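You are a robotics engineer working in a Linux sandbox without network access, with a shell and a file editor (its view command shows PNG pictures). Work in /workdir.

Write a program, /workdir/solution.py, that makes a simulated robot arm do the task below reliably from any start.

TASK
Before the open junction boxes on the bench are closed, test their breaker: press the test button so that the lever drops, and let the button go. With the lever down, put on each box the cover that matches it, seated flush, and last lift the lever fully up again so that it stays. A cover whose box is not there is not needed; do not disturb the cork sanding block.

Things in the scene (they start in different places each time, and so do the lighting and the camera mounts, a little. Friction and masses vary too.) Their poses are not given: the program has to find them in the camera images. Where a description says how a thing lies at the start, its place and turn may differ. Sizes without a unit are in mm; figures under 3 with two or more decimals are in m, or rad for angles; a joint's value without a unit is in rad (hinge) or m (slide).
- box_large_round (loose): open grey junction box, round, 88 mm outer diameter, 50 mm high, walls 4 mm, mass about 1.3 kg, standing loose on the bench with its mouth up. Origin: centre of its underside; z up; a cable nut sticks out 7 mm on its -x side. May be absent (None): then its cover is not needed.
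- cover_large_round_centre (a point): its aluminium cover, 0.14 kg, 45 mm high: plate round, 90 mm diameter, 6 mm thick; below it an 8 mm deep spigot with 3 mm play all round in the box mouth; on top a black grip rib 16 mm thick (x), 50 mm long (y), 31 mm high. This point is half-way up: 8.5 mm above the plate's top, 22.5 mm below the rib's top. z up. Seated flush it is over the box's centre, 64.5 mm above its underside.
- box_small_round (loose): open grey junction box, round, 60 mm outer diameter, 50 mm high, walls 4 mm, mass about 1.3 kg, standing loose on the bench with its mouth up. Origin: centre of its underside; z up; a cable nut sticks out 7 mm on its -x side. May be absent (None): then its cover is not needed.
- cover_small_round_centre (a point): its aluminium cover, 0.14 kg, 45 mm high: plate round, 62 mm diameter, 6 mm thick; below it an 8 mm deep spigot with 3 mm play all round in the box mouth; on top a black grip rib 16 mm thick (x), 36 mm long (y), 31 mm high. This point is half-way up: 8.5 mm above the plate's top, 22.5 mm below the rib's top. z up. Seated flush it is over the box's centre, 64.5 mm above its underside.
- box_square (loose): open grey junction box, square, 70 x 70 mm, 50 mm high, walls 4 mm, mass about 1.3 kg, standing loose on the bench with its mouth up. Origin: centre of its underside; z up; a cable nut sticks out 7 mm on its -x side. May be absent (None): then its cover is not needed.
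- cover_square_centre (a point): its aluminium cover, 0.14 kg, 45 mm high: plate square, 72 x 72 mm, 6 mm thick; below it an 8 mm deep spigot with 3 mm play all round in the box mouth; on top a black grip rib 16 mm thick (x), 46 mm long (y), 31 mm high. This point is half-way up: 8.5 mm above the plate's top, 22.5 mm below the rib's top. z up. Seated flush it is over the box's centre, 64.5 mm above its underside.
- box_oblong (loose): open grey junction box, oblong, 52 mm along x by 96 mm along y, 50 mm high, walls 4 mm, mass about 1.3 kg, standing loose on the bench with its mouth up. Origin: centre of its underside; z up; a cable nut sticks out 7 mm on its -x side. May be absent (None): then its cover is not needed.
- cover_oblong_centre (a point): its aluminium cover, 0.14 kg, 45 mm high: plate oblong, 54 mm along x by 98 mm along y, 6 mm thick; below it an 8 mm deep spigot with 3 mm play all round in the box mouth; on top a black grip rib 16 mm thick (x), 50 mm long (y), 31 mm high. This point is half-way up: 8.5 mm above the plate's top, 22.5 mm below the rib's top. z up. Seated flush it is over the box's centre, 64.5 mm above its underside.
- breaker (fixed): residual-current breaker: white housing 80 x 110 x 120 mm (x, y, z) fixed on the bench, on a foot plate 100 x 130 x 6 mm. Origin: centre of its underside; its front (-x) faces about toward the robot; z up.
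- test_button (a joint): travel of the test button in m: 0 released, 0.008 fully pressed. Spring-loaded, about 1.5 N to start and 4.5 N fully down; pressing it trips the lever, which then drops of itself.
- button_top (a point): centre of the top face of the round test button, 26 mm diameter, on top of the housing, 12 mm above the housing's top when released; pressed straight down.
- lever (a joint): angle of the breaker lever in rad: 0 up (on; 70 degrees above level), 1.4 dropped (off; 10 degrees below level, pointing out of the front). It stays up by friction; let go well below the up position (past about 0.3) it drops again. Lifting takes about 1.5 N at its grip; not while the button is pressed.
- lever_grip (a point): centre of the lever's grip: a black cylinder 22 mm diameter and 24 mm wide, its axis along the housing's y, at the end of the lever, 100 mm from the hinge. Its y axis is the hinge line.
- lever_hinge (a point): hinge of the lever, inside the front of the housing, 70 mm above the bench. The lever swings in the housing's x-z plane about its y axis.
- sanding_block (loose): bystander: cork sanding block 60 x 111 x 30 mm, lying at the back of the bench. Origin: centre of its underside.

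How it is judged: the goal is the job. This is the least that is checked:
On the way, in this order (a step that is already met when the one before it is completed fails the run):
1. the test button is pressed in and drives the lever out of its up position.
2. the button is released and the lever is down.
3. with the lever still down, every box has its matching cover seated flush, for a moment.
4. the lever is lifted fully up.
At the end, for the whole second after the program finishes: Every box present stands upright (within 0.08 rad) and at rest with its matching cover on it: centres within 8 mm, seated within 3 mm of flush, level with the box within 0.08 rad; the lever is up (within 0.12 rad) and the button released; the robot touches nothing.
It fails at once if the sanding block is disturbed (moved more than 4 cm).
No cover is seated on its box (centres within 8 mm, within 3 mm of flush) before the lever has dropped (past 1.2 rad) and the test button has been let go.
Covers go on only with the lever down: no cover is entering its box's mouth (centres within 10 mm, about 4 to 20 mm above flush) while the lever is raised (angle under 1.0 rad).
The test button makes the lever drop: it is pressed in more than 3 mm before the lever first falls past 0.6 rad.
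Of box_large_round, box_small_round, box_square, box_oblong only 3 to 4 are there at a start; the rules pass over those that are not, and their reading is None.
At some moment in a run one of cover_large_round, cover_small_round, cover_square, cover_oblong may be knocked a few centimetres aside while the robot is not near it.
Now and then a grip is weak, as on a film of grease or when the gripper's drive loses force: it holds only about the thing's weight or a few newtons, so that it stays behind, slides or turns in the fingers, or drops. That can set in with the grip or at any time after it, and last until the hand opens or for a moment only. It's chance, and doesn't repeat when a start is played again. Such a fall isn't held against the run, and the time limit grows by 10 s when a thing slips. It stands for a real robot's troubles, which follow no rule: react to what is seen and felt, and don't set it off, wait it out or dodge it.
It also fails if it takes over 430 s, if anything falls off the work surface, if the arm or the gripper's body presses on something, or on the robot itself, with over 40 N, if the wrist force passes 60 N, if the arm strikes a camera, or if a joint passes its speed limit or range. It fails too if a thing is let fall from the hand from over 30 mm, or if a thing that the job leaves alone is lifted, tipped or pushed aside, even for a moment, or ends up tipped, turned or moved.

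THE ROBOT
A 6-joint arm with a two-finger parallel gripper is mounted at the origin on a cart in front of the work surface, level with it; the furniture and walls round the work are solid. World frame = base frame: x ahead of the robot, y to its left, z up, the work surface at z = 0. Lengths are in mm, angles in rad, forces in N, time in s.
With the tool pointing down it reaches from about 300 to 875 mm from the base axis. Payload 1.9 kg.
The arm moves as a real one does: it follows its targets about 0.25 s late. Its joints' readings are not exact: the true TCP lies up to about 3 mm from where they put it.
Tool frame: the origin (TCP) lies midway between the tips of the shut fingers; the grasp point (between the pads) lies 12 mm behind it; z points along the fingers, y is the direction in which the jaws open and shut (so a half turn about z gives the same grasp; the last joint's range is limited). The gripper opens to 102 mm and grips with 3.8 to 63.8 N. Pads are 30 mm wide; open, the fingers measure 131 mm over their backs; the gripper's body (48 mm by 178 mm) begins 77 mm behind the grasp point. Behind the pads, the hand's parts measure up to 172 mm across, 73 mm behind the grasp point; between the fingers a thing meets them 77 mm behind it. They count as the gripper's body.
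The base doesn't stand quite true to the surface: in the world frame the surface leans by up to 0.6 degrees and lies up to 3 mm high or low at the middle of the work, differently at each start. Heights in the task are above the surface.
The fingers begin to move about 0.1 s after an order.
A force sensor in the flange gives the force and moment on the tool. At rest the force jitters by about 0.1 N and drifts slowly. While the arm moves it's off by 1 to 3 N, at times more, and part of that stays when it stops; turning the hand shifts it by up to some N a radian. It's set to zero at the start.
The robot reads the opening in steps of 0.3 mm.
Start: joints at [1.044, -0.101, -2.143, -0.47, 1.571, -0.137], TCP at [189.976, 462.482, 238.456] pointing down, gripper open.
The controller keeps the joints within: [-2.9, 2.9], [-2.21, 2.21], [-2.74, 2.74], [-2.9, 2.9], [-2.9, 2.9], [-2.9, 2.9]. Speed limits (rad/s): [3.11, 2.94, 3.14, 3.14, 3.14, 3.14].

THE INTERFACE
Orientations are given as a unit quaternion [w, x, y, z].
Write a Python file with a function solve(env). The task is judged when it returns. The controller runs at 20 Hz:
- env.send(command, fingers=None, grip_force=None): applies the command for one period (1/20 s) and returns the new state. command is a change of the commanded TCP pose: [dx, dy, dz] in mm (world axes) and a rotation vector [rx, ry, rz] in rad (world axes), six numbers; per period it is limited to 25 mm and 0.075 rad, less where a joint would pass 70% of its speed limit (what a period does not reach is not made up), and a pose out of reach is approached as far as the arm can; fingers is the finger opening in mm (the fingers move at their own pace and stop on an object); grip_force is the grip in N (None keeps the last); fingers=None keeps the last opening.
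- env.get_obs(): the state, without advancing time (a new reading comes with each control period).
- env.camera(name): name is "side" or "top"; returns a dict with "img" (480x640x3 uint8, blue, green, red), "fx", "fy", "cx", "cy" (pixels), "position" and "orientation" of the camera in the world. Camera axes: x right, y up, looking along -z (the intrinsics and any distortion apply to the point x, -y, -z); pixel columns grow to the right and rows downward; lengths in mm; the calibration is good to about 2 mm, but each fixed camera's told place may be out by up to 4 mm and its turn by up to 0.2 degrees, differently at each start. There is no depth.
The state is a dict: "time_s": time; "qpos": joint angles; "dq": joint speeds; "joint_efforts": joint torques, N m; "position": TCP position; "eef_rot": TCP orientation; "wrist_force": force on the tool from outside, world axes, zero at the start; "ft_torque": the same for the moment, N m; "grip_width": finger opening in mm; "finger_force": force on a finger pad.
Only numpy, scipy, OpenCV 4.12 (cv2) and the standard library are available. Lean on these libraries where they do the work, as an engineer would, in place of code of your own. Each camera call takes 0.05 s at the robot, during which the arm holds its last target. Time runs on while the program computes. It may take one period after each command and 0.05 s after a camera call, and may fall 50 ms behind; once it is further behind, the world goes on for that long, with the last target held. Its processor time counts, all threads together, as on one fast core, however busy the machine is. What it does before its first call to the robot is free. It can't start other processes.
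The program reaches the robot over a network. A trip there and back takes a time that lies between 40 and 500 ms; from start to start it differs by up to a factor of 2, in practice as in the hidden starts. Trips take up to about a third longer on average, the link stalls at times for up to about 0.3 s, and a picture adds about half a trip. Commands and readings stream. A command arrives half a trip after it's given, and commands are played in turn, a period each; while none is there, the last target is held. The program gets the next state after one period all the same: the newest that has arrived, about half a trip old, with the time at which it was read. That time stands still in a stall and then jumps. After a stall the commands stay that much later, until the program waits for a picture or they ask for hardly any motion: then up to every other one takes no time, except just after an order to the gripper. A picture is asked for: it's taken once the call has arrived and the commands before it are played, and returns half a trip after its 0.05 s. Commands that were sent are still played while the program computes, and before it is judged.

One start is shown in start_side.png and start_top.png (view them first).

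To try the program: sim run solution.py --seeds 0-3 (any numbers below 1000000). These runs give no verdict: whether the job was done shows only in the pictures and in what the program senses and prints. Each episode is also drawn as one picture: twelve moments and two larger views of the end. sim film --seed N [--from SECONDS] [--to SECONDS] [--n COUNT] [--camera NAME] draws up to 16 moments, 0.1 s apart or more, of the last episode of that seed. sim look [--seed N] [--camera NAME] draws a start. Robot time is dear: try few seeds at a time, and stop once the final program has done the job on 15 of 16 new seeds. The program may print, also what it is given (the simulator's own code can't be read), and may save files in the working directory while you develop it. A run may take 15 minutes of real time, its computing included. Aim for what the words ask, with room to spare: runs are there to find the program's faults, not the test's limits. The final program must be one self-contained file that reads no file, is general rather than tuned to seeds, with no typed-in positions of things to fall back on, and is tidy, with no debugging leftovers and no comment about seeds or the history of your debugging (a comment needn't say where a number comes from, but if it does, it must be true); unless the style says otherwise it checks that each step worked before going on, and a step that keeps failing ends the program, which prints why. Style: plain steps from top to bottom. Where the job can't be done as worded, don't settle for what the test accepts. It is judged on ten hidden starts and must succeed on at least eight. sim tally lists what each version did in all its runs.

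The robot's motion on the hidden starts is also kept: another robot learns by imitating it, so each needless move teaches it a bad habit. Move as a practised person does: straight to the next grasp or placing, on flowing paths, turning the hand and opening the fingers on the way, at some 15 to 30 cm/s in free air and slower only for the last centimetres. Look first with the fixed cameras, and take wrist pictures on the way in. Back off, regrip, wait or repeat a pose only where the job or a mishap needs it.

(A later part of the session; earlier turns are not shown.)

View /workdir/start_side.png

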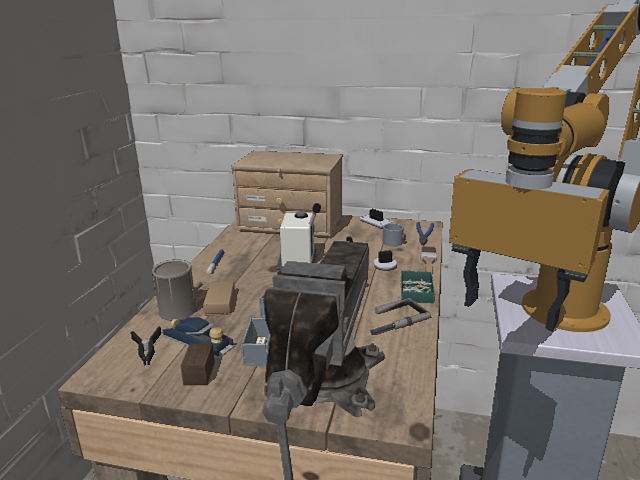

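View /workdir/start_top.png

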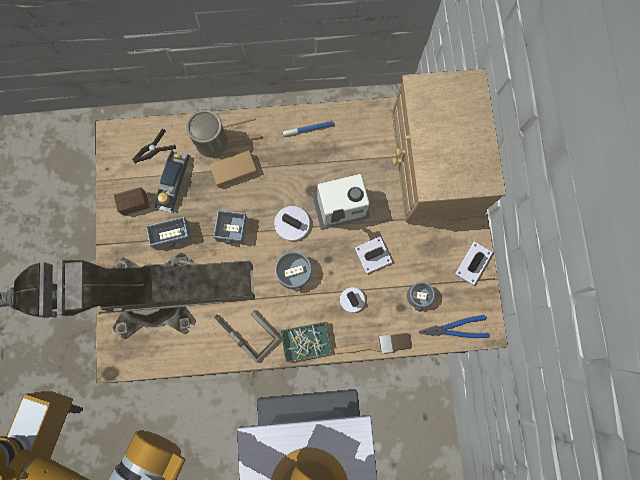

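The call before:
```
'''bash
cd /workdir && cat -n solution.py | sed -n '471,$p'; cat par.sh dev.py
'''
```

```text
   471	
   472	    def hand(self):
   473	        return np.vstack([hand_points(max(self.opening, self.next_opening or 0)), self.load])
   474	
   475	    def prepare_fingers(self, opening):
   476	        """Set the opening on the way, as soon as the fingers are clear of what they last let go."""
   477	        self.next_opening = opening
   478	
   479	    def step(self, pose):
   480	        if self.state["position"][2] > self.clear_above:
   481	            self.clear_above = -np.inf
   482	            if self.next_opening is not None:
   483	                self.opening, self.next_opening = self.next_opening, None
   484	        rotation = (attitude(pose) * attitude(self.pose).inv()).as_rotvec()
   485	        self.state = self.env.send(np.r_[pose[:3] - self.pose[:3], rotation], fingers=self.opening, grip_force=self.force)
   486	        self.pose, self.last_picture = np.array(pose, float), None
   487	
   488	    def wait(self, seconds):
   489	        for _ in range(round(seconds / PERIOD)):
   490	            self.step(self.pose)
   491	
   492	    def follow(self, waypoints, speed=SPEED, rounding=12, landing=(15, 90), watch=None):
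   493	        """Go through the waypoints in one smooth move, slowing to `landing` (distance, speed) at the end.
   494	
   495	        Brakes and returns False if `watch` turns true.
   496	        """
   497	        scale = np.array([1, 1, 1, MM_PER_RAD, MM_PER_RAD])
   498	        path = np.vstack([self.pose, waypoints]) * scale
   499	        s = np.r_[0, np.cumsum(np.linalg.norm(np.diff(path, axis=0), axis=1))]
   500	        if s[-1] < 0.05:
   501	            return True
   502	        even = np.linspace(0, s[-1], max(8, int(s[-1] / 2)))
   503	        path = np.column_stack([np.interp(even, s, column) for column in path.T])
   504	        sigma = min(rounding / even[1], len(even) / 8)
   505	        pad = int(4 * sigma) + 1
   506	        path = gaussian_filter1d(np.pad(path, ((pad, pad), (0, 0)), "reflect", reflect_type="odd"), sigma, axis=0)[pad:-pad]
   507	        ds = np.linalg.norm(np.diff(path, axis=0), axis=1) + 1e-6
   508	        s = np.r_[0, np.cumsum(ds)]
   509	        bend = np.linalg.norm(np.gradient(np.gradient(path, s, axis=0), s, axis=0), axis=1)
   510	        limit = np.minimum(speed ** 2, 1.5 * ACCELERATION / (bend + 1e-9))
   511	        limit = np.where(s > s[-1] - landing[0], np.minimum(limit, landing[1] ** 2), limit)
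   512	        limit[[0, -1]] = 0
   513	        v = np.sqrt((limit + 2 * ACCELERATION * np.abs(s[:, None] - s)).min(axis=1))
   514	        times = np.r_[0, np.cumsum(2 * ds / (v[1:] + v[:-1]))]
   515	        progress = gaussian_filter1d(np.interp(np.arange(-2, times[-1] / PERIOD + 3) * PERIOD, times, s), 1, mode="nearest", radius=2)
   516	        clock, rate, alarmed = 0.0, 1.0, False
   517	        while rate > 0 and clock < len(progress) - 1:
   518	            clock += rate
   519	            here = np.interp(clock, np.arange(len(progress)), progress)
   520	            self.step(np.array([np.interp(here, s, column) for column in path.T]) / scale)
   521	            alarmed = alarmed or bool(watch and watch())
   522	            rate -= 0.125 * alarmed
   523	        return not alarmed
   524	
   525	    def feel_down(self, z_min, lead, touched):
   526	        """Sink until `touched`, never commanding more than `lead` below the last free reading.
   527	
   528	        Returns the height read at the touch, or None if there was none down to z_min.
   529	        """
   530	        stuck = 0
   531	        while not touched():
   532	            z = self.state["position"][2]
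   533	            target = min(self.pose[2], max(z - lead, z_min, self.pose[2] - lead / 10))
   534	            stuck = stuck + 1 if self.pose[2] - target < 0.02 else 0
   535	            if z < z_min + 0.3 or stuck > 40:
   536	                return None
   537	            self.step(raised(self.pose, target - self.pose[2]))
   538	        return self.state["position"][2]
   539	
   540	    def picture(self, camera="top"):
   541	        """Take a picture once the arm has caught up with its commands."""
   542	        self.wait(0.6)
   543	        for _ in range(30):
   544	            if math.dist(self.state["position"], self.pose[:3]) < 7:
   545	                break
   546	            self.step(self.pose)
   547	        shot = self.env.camera(camera)
   548	        self.state = self.env.get_obs()
   549	        self.last_picture = Picture(shot)
   550	        return self.last_picture
   551	
   552	
   553	def travel_height(poses, hand, blocks):
   554	    """The lowest z at which the hand passes over everything, for each pose."""
   555	    points, radii = robot_spheres(poses * (1, 1, 0, 1, 1), hand)
   556	    tops = np.full(points.shape[:2], 50.0)
   557	    for block in blocks:
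   558	        tops = np.where(block.gap(points) < radii + 12, np.maximum(tops, block.top), tops)
   559	    return (tops + 20 + radii - points[..., 2]).max(axis=1)
   560	
   561	
   562	def route(start, goal, hand, blocks, rise=0, drop=0):
   563	    """Waypoints of the lowest arch from start to goal that leaves and arrives vertically for `rise` and `drop`."""
   564	    distance = math.dist(start[:2], goal[:2])
   565	    if distance < 6 and np.abs(goal - start)[3:].max() < 0.05:
   566	        return np.array([[*goal[:2], max(goal[2], min(start[2] - 2, goal[2] + drop)), *goal[3:]], goal])
   567	    s = np.linspace(0, 1, 12 + int(distance / 12))
   568	    poses = start + s[:, None] * (goal - start)
   569	    points, radii = robot_spheres(poses, hand)
   570	    poses[1:-1, 1] += np.maximum(0, WALL_Y + 10 - (points[1:-1, :, 1] - radii).min(axis=1))
   571	    z = travel_height(poses, hand, blocks)
   572	    z[0], z[-1] = max(z[0], start[2] + rise), max(z[-1], goal[2] + drop)
   573	    z[1:-1] = np.maximum(z[1:-1], np.maximum(z[:-2], z[2:]) - 25)
   574	    crest = np.sort(ConvexHull(np.c_[np.r_[s, 0, 1], np.r_[z, -1e3, -1e3]]).vertices)[:-2]
   575	    poses[:, 2] = np.interp(s, s[crest], z[crest]) + min(0.06 * distance, 15) * 4 * s * (1 - s)
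   576	    return np.vstack([poses, goal])
   577	
   578	
   579	def go_and_look(arm, scene, goal, needs, rise=0, drop=0, hopes=()):
   580	    """Head for goal, stop at the last place on the way that shows what is needed, and take a picture.
   581	
   582	    `needs` and `hopes` are (points, share that must show); only the needs are worth a real detour.
   583	    """
   584	    hand, blocks = arm.hand(), scene.blocks()
   585	    path = route(arm.pose, goal, hand, blocks, rise, drop)[:-1]
   586	    on_path = path[np.linalg.norm(path[:, :2] - goal[:2], axis=1) < 320]
   587	    aside = np.array([goal + (r * math.cos(a), r * math.sin(a), drop, 0, 0)
   588	                      for r in (40, 80, 130, 190, 260) for a in np.arange(12) * math.pi / 6])
   589	    aside = aside[np.hypot(aside[:, 0], aside[:, 1]) > 300]
   590	    aside[:, 2] = np.maximum(aside[:, 2], travel_height(aside, hand, blocks))
   591	    aside = aside[reachable(aside) & (clearance(aside, hand, []) > 15)]
   592	    stops = np.vstack([on_path, aside])
   593	    left = np.linalg.norm(stops[:, :3] - goal[:3], axis=1)
   594	    detour = np.linalg.norm(aside[:, :2] - arm.pose[:2], axis=1) + left[len(on_path):] - math.dist(arm.pose[:2], goal[:2])
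   595	    cost = 0.4 * left + np.r_[np.zeros(len(on_path)), detour + 20] + 300 * ~marker_in_sight(scene.eye, stops)
   596	    spheres = robot_spheres(stops, hand)
   597	    for weight, wishes in ((1000, needs), (25, hopes)):
   598	        for points, share in wishes:
   599	            lack = share - in_sight(scene.eye, points, *spheres).mean(axis=1)
   600	            cost += weight * (lack > 0) * (1 + lack)
   601	    best = int(cost.argmin())
   602	    if best < len(on_path):
   603	        arm.follow(path[:len(path) - len(on_path) + best + 1])
   604	    else:
   605	        arm.follow(route(arm.pose, stops[best], hand, blocks, rise))
   606	    return look(arm, scene)
   607	
   608	
   609	# ---------------------------------------------------------------- looking
   610	
   611	def unhidden(arm, scene):
   612	    """A filter for the points that the arm does not hide from the top camera."""
   613	    spheres = robot_spheres(arm.pose + (*scene.offset, 0, 0, 0), arm.hand())
   614	    return lambda points, *_: in_sight(scene.eye, points, *spheres)[0]
   615	
   616	
   617	def look(arm, scene):
   618	    """Take a picture; read the camera's offset from the gripper's top and check the covers that show."""
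   619	    pic = arm.picture()
   620	    axes = matrix(arm.state["eef_rot"])
   621	    centre = arm.state["position"] - BODY_TOP * axes[:, 2]
   622	    edge, normals = outline(*MARKER, step=2)
   623	    arms, normals = edge @ axes[:, :2].T, normals @ axes[:2, :2].T
   624	    wrist = robot_spheres(arm.pose + (*scene.offset, 0, 0, 0), np.empty((0, 3)))
   625	    seen = in_sight(scene.eye, centre + arms + (*scene.offset, 0), wrist[0], wrist[1] - 3)[0]
   626	    if marker_in_sight(scene.eye, arm.pose)[0]:
   627	        heights = centre[2] + arms[seen, 2]
   628	        xy, _, score = pic.fit(pic.warmth, 0.15, (arms[seen, :2], normals[seen]), (heights, heights),
   629	                               centre[:2] + scene.offset, 0.0, (14, 10, 6, 4, 4), may_turn=False)
   630	        print("  marker", (xy - centre[:2]).round(1), round(score, 2), seen.sum(), arm.pose.round(2))  #DBG
   631	        if score > 0.6:
   632	            scene.offset = xy - centre[:2]
   633	    for name in list(scene.unchecked):
   634	        check_seat(pic, arm, scene, name)
   635	    visible = unhidden(arm, scene)
   636	    for name, cover in list(scene.covers.items()):
   637	        if cover.z == 0 and visible(scene.cover_ring(name)).all() and not still_there(pic, arm, scene, name):
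   638	            print("  moved", name)  #DBG
   639	            search_cover(pic, arm, scene, name)
   640	    return pic
   641	
   642	
   643	def check_seat(pic, arm, scene, name):
   644	    """If the box shows, count it as closed or leave its cover to be picked up again."""
   645	    visible = unhidden(arm, scene)
   646	    if visible(scene.seat_view(name)).mean() < 0.85:
   647	        return
   648	    box, (early, terms, height) = scene.boxes[name], scene.unchecked.pop(name)
   649	    cover = fit_cover(pic, name, box.xy, scene.covers[name].yaw, SEATED, visible)
   650	    miss = cover.xy - box.xy
   651	    if BOXES[name][2]:
   652	        off = math.hypot(*miss)
   653	    else:
   654	        off = (np.abs(miss @ turn(box.yaw)) + abs(wrap(cover.yaw - box.yaw, math.pi / 2)) * max(BOXES[name]) / 2).max()
   655	    print("  seat", name, miss.round(1), "off %.1f early %.1f score %.2f" % (off, early, cover.score))  #DBG
   656	    seen = convincing(cover) and has_rib(pic, name, cover)
   657	    if seen and off < (3.7 if early < 3 else 2.4):
   658	        scene.closed.add(name)
   659	        if abs(early) < 4.5:
   660	            scene.learn_height(terms, height)
   661	        return
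   662	    print(f"the {name} cover is not seated")
   663	    if seen:
   664	        scene.covers[name] = Fit(cover.xy, cover.yaw, ON_RIM, cover.score)
   665	        if math.hypot(*miss) < 7:
   666	            scene.correction[name] += miss / 2
   667	
   668	
   669	def still_there(pic, arm, scene, name):
   670	    cover, visible = scene.covers[name], unhidden(arm, scene)
   671	    again = fit_cover(pic, name, cover.xy, cover.yaw, cover.z, visible)
   672	    if again.score < 0.93: print("  there", name, (again.xy - cover.xy).round(1), round(again.score, 2))  #DBG
   673	    return convincing(again) and math.dist(again.xy, cover.xy) < 2.5 and (cover.z == 0 or has_rib(pic, name, again))
   674	
   675	
   676	def search_cover(pic, arm, scene, name):
   677	    """Look for a cover on the bench, and on top of whatever it may have fallen on."""
   678	    visible = unhidden(arm, scene)
   679	    supports = [(0, None), (VISE_SLIDE[4], scene.blocks()[0]), (120, scene.block(scene.breaker, (80, 110, False), 120))]
   680	    supports += [(ON_RIM, scene.block(box, BOXES[n], BOX_HEIGHT)) for n, box in scene.boxes.items()
   681	                 if n not in scene.closed and n not in scene.unchecked]
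   682	    ribs = {z: find_ribs(pic, z) for z in {z for z, _ in supports}}
   683	    fits = [fit_cover(pic, name, xy, yaw, z, visible) for z, support in supports for xy, yaw in ribs[z]
   684	            if support is None or support.gap(xy) < 5]
   685	    found = best_of_each([(name, fit) for fit in fits if convincing(fit) and has_rib(pic, name, fit)
   686	                          and visible(ring(plate_size(name), fit.xy, fit.yaw, fit.z + PLATE_TOP)).mean() > 0.65], 0)
   687	    print("  search", name, found)  #DBG
   688	    scene.covers.update(found)
   689	    return bool(found)
   690	
   691	
   692	def find_cover_again(arm, scene, name):
   693	    """Search for a cover that has moved: in the picture at hand, then from beside it, then from far off."""
   694	    if arm.last_picture and search_cover(arm.last_picture, arm, scene, name):
   695	        return
   696	    xy = scene.covers[name].xy
   697	    above = np.array([*xy, max(arm.pose[2], 120), *arm.pose[3:]])
   698	    area = ring((130, 130, True), xy, 0, 0, step=15)
   699	    if search_cover(go_and_look(arm, scene, above, [(area, 0.9)], rise=25), arm, scene, name):
   700	        return
   701	    arm.follow(route(arm.pose, arm.home, arm.hand(), scene.blocks()))
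   702	    if not search_cover(look(arm, scene), arm, scene, name):
   703	        raise Failure(f"the {name} cover is nowhere to be seen lying upright")
   704	
   705	
   706	def lever_seen_down(pic, scene):
   707	    """Whether the lever's black grip lies where it does with the lever down."""
   708	    x, y, z = scene.breaker.point(lever_point(LEVER_DOWN))
   709	    grey, warmth = (np.median(pic.sample(image, ring((12, 12, True), (x, y), 0, z, step=3)))
   710	                    for image in (pic.grey, pic.warmth))
   711	    print("  lever down", round(grey / pic.light, 2), round(warmth - pic.wood, 2))  #DBG
   712	    return grey < 0.55 * pic.light and warmth < pic.wood - 0.03
   713	
   714	
   715	def lever_angle_from_side(arm, scene):
   716	    """The angle of the first black spot along the part of the arc where the lever can stay, or None."""
   717	    pic = arm.picture("side")
   718	    pic.centre = pic.centre + scene.side_shift
   719	    angles = np.arange(-0.08, 0.36, 0.02)
   720	    black = pic.sample(blackness(pic), np.array([scene.breaker.point(lever_point(a)) for a in angles]))
   721	    peaks, _ = find_peaks(black, height=0.75 * scene.grip_blackness)
   722	    print("  lever side", angles[peaks].round(2), black.max().round(2), scene.grip_blackness)  #DBG
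   723	    return angles[peaks[0]] if len(peaks) else None
   724	
   725	
   726	# ---------------------------------------------------------------- choosing grasps
< truncated lines 257-390 >
...e, contacts = arm.state["wrist_force"][2], []
   861	
   862	    def bears():
   863	        if arm.pose[2] < flush[2] + SPIGOT:
   864	            arm.force = LIGHT_GRIP
   865	        if arm.state["wrist_force"][2] > free + 2.5:
   866	            contacts.append(arm.state["position"][2])
   867	        return bool(contacts)
   868	
   869	    arm.follow([raised(flush, HOVER - 3), raised(flush, -2.5)], speed=25, rounding=2, watch=bears)
   870	    arm.feel_down(flush[2] - 8, 4.5, bears)
   871	    arm.follow([raised(arm.pose, arm.state["position"][2] - 1 - arm.pose[2])], speed=40)  # take the pressure off
   872	    return contacts[0] if contacts else None
   873	
   874	
   875	def way_from_under_lever(arm, scene, plate, width):
   876	    """Waypoints that slide a gripped cover out sideways if it cannot be lifted for the lever."""
   877	    lever, others = scene.lever_blocks(), scene.blocks(lever_at=())
   878	    if plate[0, 2] > 20 or gap_to(lever, plate) > 5:
   879	        return [arm.pose]
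   880	    moves = np.array(shifts(80))
   881	    room = clearance(arm.pose + np.pad(moves, ((0, 0), (0, 2))), hand_points(width), others + lever)
   882	    room = [min(r, gap_to(lever, plate + d) - 6, gap_to(others, plate + d) + 4, 6) for r, d in zip(room, moves)]
   883	    return [raised(arm.pose, 8), raised(arm.pose + (*moves[np.argmax(room)], 0, 0), 10)]
   884	
   885	
   886	def put_cover_on(arm, scene, name, grasp):
   887	    """Take the cover to its box and let it go there, or find it again if it is lost on the way."""
   888	    plate = grip_cover(arm, scene, name, grasp)
   889	    source, box = scene.covers.pop(name), scene.boxes[name]
   890	    grip_z, held_at, lost_at = arm.pose[2], [], []
   891	
   892	    def dropped():
   893	        if arm.state["grip_width"] < grasp.width - 6:
   894	            lost_at.append(arm.state["position"][:2])
   895	        elif arm.state["grip_width"] < grasp.width + 3:
   896	            held_at.append(arm.state["position"][2])
   897	        return bool(lost_at)
   898	
   899	    def seat():
   900	        return holding_pose(seat_underside(scene, name), grasp.yaw_at_box, grasp.tilt)
   901	
   902	    way_out = way_from_under_lever(arm, scene, plate, grasp.width)
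   903	    path = route(way_out[-1], raised(seat(), HOVER), arm.hand(), scene.blocks(), rise=20, drop=22)
   904	    if arm.follow(np.vstack([way_out, path]), watch=dropped):
   905	        look(arm, scene)
   906	    if dropped():
   907	        print(f"the {name} cover slipped from the fingers")
   908	        arm.load = np.empty((0, 3))
   909	        arm.prepare_fingers(grasp.width + JAW_ROOM)
   910	        scene.covers[name] = Fit(lost_at[0] + scene.offset, source.yaw, 0, 0)
   911	        find_cover_again(arm, scene, name)
   912	        return
   913	
   914	    flush = raised(seat(), np.clip(min(held_at, default=grip_z) - grip_z, -1, 3))  # the arm stops a little short
   915	    bore = lower_until_it_bears(arm, flush)
   916	    let_go(arm, grasp.width)
   917	    early = np.inf if bore is None else bore - flush[2] - (ON_RIM - SEATED) * (source.z == ON_RIM)
   918	    terms = scene.plane_terms(box.xy) - scene.plane_terms(source.xy)
   919	    print('  PLACE', repr([name, source.xy.tolist(), box.xy.tolist(), grasp.yaw, grasp.yaw_at_box, grasp.width, scene.offset.tolist(), scene.plane.tolist()]))  #DBG
   920	    scene.unchecked[name] = early, terms * (source.z == 0), early + terms @ scene.plane
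   921	    scene.covers[name] = Fit(box.xy, grasp.yaw_at_box - grasp.twist, SEATED, 0)
   922	
   923	
   924	def push_box_aside(arm, scene, name, pic):
   925	    """Slide a box out of the lever's way with the shut fingers."""
   926	    box, size = scene.boxes[name], BOXES[name]
   927	    own, lever = scene.block(box, size, BOX_HEIGHT), scene.lever_blocks()
   928	    others, blocks = scene.blocks(without_box=name, lever_at=()), scene.blocks(without_box=name)
   929	    rim, hand = ring(size, own.xy, box.yaw, 0), hand_points(0)
   930	    directions = box.yaw + (np.arange(-5, 6) * math.pi / 8 if size[2] else np.arange(4) * math.pi / 2)
   931	    for shift in shifts(120, np.r_[directions, box.yaw + math.pi]):
   932	        if gap_to(lever, rim + shift) < 24 or gap_to(others, rim + shift) < 5 or not free_bench(pic, rim + shift, own):
   933	            continue
   934	        ahead = shift / np.linalg.norm(shift)
   935	        behind = ((rim - (*own.xy, 0)) @ -ahead).max() + 15
   936	        heading = math.atan2(ahead[1], ahead[0])
   937	        for yaw in sorted(wrap(heading + np.arange(2) * math.pi / 2, math.pi), key=abs):
   938	            touch = np.array([*(own.xy - behind * ahead[:2]), 18, yaw, 0])
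   939	            start, end = touch - (*(16 * ahead), 0, 0), touch + (*shift, 0, 0)
   940	            if clearance(np.linspace(start, end, 5), hand, blocks).min() > 12:
   941	                print(f"the {name} box stands in the lever's way: pushing it {np.linalg.norm(shift):.0f} mm aside")
   942	                arm.prepare_fingers(0)
   943	                arm.follow(route(arm.pose, start, arm.hand(), scene.blocks(), rise=25, drop=50))
   944	                arm.follow([end], speed=50)
   945	                box.xy = box.xy + shift[:2]
   946	                arm.follow([end - (*(6 * ahead), 0, 0)], speed=50)
   947	                pic = go_and_look(arm, scene, arm.pose, [(ring(size, box.xy, box.yaw, z), 1.0) for z in (0, BOX_HEIGHT)])
   948	                scene.boxes[name] = find_boxes(pic, scene.covers).get(name)
   949	                if scene.boxes[name] is None:
   950	                    raise Failure(f"the {name} box is not to be seen after the push")
   951	                return
   952	    raise Failure(f"there is no room to push the {name} box out of the lever's way")
   953	
   954	
   955	def move_cover_aside(arm, scene, name):
   956	    """Set a cover down a little way off, where the dropped lever leaves room to grip it."""
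   957	    print(f"the {name} cover lies in the lever's way: moving it aside")
   958	    grasp, _ = reach_cover(arm, scene, name, lever=0)
   959	    cover = scene.covers[name]
   960	    plate = grip_cover(arm, scene, name, grasp)
   961	    blocks = scene.blocks(without_cover=name) + scene.lever_blocks()
   962	    hand = hand_points(grasp.width + JAW_ROOM)
   963	    shift = next((d for d in shifts(130) if gap_to(blocks, plate + d) > 8 and gap_to(blocks[:-2], plate + d / 2) > 2
   964	                  and clearance(arm.pose + (*d, 0, 0), hand, blocks)[0] > 10), None)
   965	    if shift is None:
   966	        raise Failure(f"there is no room to move the {name} cover out of the lever's way")
   967	    goal = arm.pose + (*shift, 0, 0)
   968	    arm.follow([raised(arm.pose, 10), raised(goal, 10), raised(goal, 1)], speed=120, rounding=5)
   969	    arm.wait(0.2)
   970	    let_go(arm, grasp.width)
   971	    cover.xy = cover.xy + shift[:2]
   972	    find_cover_again(arm, scene, name)
   973	
   974	
   975	def clear_lever_way(arm, scene, pic):
   976	    """Move what the dropped lever would keep from being gripped or closed."""
   977	    for name in list(scene.boxes):
   978	        for attempt in itertools.count():
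   979	            box, lever = scene.boxes[name], scene.lever_blocks()
   980	            rim = ring(BOXES[name], scene.to_arm(box.point((0, 0, 0)))[:2], box.yaw, 0, step=3)
   981	            rib = ring((RIB_WIDTH, RIB_LENGTH[name], False), cover_underside(scene, name)[:2], scene.covers[name].yaw, 0)
   982	            box_in_way, rib_gap = gap_to(lever, rim) < 9, gap_to(lever, rib)
   983	            cover_in_way = rib_gap < 3 or (rib_gap < 45 and choose_grasp(scene, name, arm.pose[3]).room < 5)
   984	            if not (box_in_way or cover_in_way):
   985	                break
   986	            if attempt == TRIES:
   987	                raise Failure(f"the {name} box or its cover stays in the lever's way")
   988	            if box_in_way:
   989	                push_box_aside(arm, scene, name, pic)
   990	            else:
   991	                move_cover_aside(arm, scene, name)
   992	
   993	
   994	def press_button(arm, scene, next_yaw, depth=6.5):
   995	    """Press the test button with the shut fingers, short of its hard stop, feeling for its top."""
   996	    top = scene.to_arm(scene.breaker.point(BUTTON))
   997	    poses = np.array([[*top, yaw, 0] for yaw in np.linspace(-1.6, 1.6, 17)])
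   998	    arm.prepare_fingers(0)
   999	    room = clearance(raised(poses, -8), arm.hand(), scene.blocks()[:len(FURNITURE)] + scene.lever_blocks(0))
  1000	    goal = poses[np.argmin(np.maximum(0, 22 - room) + np.abs(poses[:, 3] - next_yaw) + 0.9 * np.abs(poses[:, 3] - arm.pose[3]))]
  1001	    touches, forces = [], []
  1002	
  1003	    def touched():
  1004	        if arm.state["position"][2] < top[2] + 11:
  1005	            forces.append(arm.state["wrist_force"][2])
  1006	            if arm.state["finger_force"] > 0.3 or forces[-1] > forces[0] + 3.5:
  1007	                touches.append(arm.state["position"][2])
  1008	        return bool(touches)
  1009	
  1010	    arm.follow(route(arm.pose, raised(goal, 2), arm.hand(), scene.blocks(), drop=25), landing=(10, 25), watch=touched)
  1011	    if arm.feel_down(top[2] - 14, depth - 0.5, touched) is None:
  1012	        raise Failure("the fingers did not meet the test button")
  1013	    print("  button", touches[0] - top[2])  #DBG
  1014	    scene.learn_height(scene.plane_terms(top), touches[0] - BUTTON[2])
  1015	    arm.follow([raised(arm.pose, touches[0] - depth - arm.pose[2])], speed=20)
  1016	    arm.wait(0.4)
  1017	    arm.clear_above = touches[0] + 3
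  1018	    scene.lever_at = (0, LEVER_DOWN)
  1019	
  1020	
  1021	def lever_poses(scene, angle, tip):
  1022	    """The hand's poses from the lever at `angle` up to its stop, the fingertips starting `tip` over the grip's axis."""
  1023	    pivot = (0, max(0, (tip + 11) / 2))  # the middle of the part that the pads cover
  1024	    points = [scene.to_arm(scene.breaker.point(lever_point(a, pivot))) for a in np.linspace(angle, -0.05, 20)]
  1025	    return np.array([[x, y, z + tip - pivot[1], scene.breaker.yaw, 0] for x, y, z in points])
  1026	
  1027	
  1028	def lift_lever(arm, scene, angle):
  1029	    """Pinch the ends of the lever's grip, as deep as there is room, and lead it up its arc."""
  1030	    hand, blocks = hand_points(24 + 12), scene.blocks(lever_at=())
  1031	    tip = next((t for t in (-11, -4, 1) if clearance(lever_poses(scene, angle, t)[0], hand, blocks)[0] > 3), 5.5)
  1032	    print("  lever tip", tip)  #DBG
  1033	    arc = lever_poses(scene, angle, tip)
  1034	    arm.prepare_fingers(24 + 12)
  1035	    arm.follow(route(arm.pose, arc[0], arm.hand(), scene.blocks(), drop=35), speed=200)
  1036	    arm.wait(0.25)
  1037	    arm.opening, arm.force = 0, 10
  1038	    arm.wait(0.35)
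  1039	    arm.follow(arc[1:], speed=110, rounding=3, watch=lambda: arm.state["grip_width"] < 15)
  1040	    arm.wait(0.35)
  1041	    let_go(arm, 24)
  1042	    arm.follow([raised(arm.pose, max(30, arc[-1, 2] + 65 - arm.pose[2]))])
  1043	
  1044	
  1045	def do_job(env):
  1046	    arm = Arm(env)
  1047	
  1048	    # 1. Find everything, and make room for the lever where it would drop on something.
  1049	    top = Picture(env.camera("top"))
  1050	    scene = Scene(top, Picture(env.camera("side")))
  1051	    clear_lever_way(arm, scene, top)
  1052	    order = best_order(scene)
  1053	
  1054	    # 2. Press the test button, and see on the way to the first cover that the lever has dropped.
  1055	    for _ in range(TRIES):
  1056	        press_button(arm, scene, choose_grasp(scene, order[0], arm.pose[3]).yaw)
  1057	        grasp, pic = reach_cover(arm, scene, order[0], needs=[(scene.lever_ring(), 1.0)])
  1058	        if lever_seen_down(pic, scene):
  1059	            break
  1060	    else:
  1061	        raise Failure("the test button does not make the lever drop")
  1062	    scene.lever_at = (LEVER_DOWN,)
  1063	
  1064	    # 3. Put the covers on. Each is checked in a later picture, the last one on the way to the lever.
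  1065	    put_cover_on(arm, scene, order[0], grasp)
  1066	    tries = Counter([order[0]])
  1067	    while len(scene.closed) < len(order):
  1068	        name = next((n for n in order if n not in scene.closed and n not in scene.unchecked), None)
  1069	        if name is None:
  1070	            go_and_look(arm, scene, lever_poses(scene, LEVER_DOWN, 0)[0],
  1071	                        [(scene.seat_view(n), 0.95) for n in scene.unchecked], rise=25, drop=35)
  1072	            tries.update(list(scene.unchecked))
  1073	        else:
  1074	            grasp, _ = reach_cover(arm, scene, name)
  1075	            put_cover_on(arm, scene, name, grasp)
  1076	            tries[name] += 1
  1077	        name, count = tries.most_common(1)[0]
  1078	        if count > TRIES:
  1079	            raise Failure(f"the {name} cover is still not seen seated after {TRIES} tries")
  1080	
  1081	    # 4. Lift the lever, let go, and see that it stays up.
  1082	    angle = LEVER_DOWN
  1083	    for _ in range(TRIES):
  1084	        lift_lever(arm, scene, angle)
  1085	        scene.lever_at = (0, LEVER_DOWN)
  1086	        angle = lever_angle_from_side(arm, scene)
  1087	        if angle is not None and angle < 0.07:
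  1088	            print("done: the breaker is tested, all boxes are closed and the lever is up")
  1089	            return
  1090	        print("the lever did not stay up")
  1091	        if lever_seen_down(go_and_look(arm, scene, arm.pose, [(scene.lever_ring(), 1.0)]), scene):
  1092	            angle, scene.lever_at = LEVER_DOWN, (LEVER_DOWN,)
  1093	        elif angle is None:
  1094	            raise Failure("the lever is to be seen neither up nor down")
  1095	    raise Failure("the lever does not stay up")
  1096	
  1097	
  1098	def solve(env):
  1099	    try:
  1100	        do_job(env)
  1101	    except Failure as failure:
  1102	        print("stopped:", failure)
p=$1; shift; rm -f last.txt; for s in "$@"; do sim run $p --seeds $s > l_$s.txt & done; wait; for s in "$@"; do cat l_$s.txt >> last.txt; rm l_$s.txt; done; sh show.sh | grep -v '^1 run'
import sys,pickle,time,os
sys.path.insert(0,'/workdir')
import numpy as np, solution
class Rec:
    def __init__(s,env):
        s.env=env;s.name='/workdir/data/run_%d.pkl'%time.time_ns();s.F=open(s.name,'wb');print(s.name)
    def put(s,x): pickle.dump(x,s.F);s.F.flush()
    def get_obs(s): return s.env.get_obs()
    def send(s,c,**k):
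        o=s.env.send(c,**k);s.put(('s',np.array(c),k,o));return o
    def camera(s,n):
        p=s.env.camera(n);s.put(('c',n,p,s.env.get_obs()));return p
def solve(env):
    import builtins
    r=Rec(env)
    def pr(*a):
        t='%.1f '%env.get_obs()['time_s']+' '.join(map(str,a));print(t);r.put(('p',t))
    solution.print=pr
    np.set_printoptions(precision=2,suppress=True,legacy='1.25')
    solution.solve(r)
```

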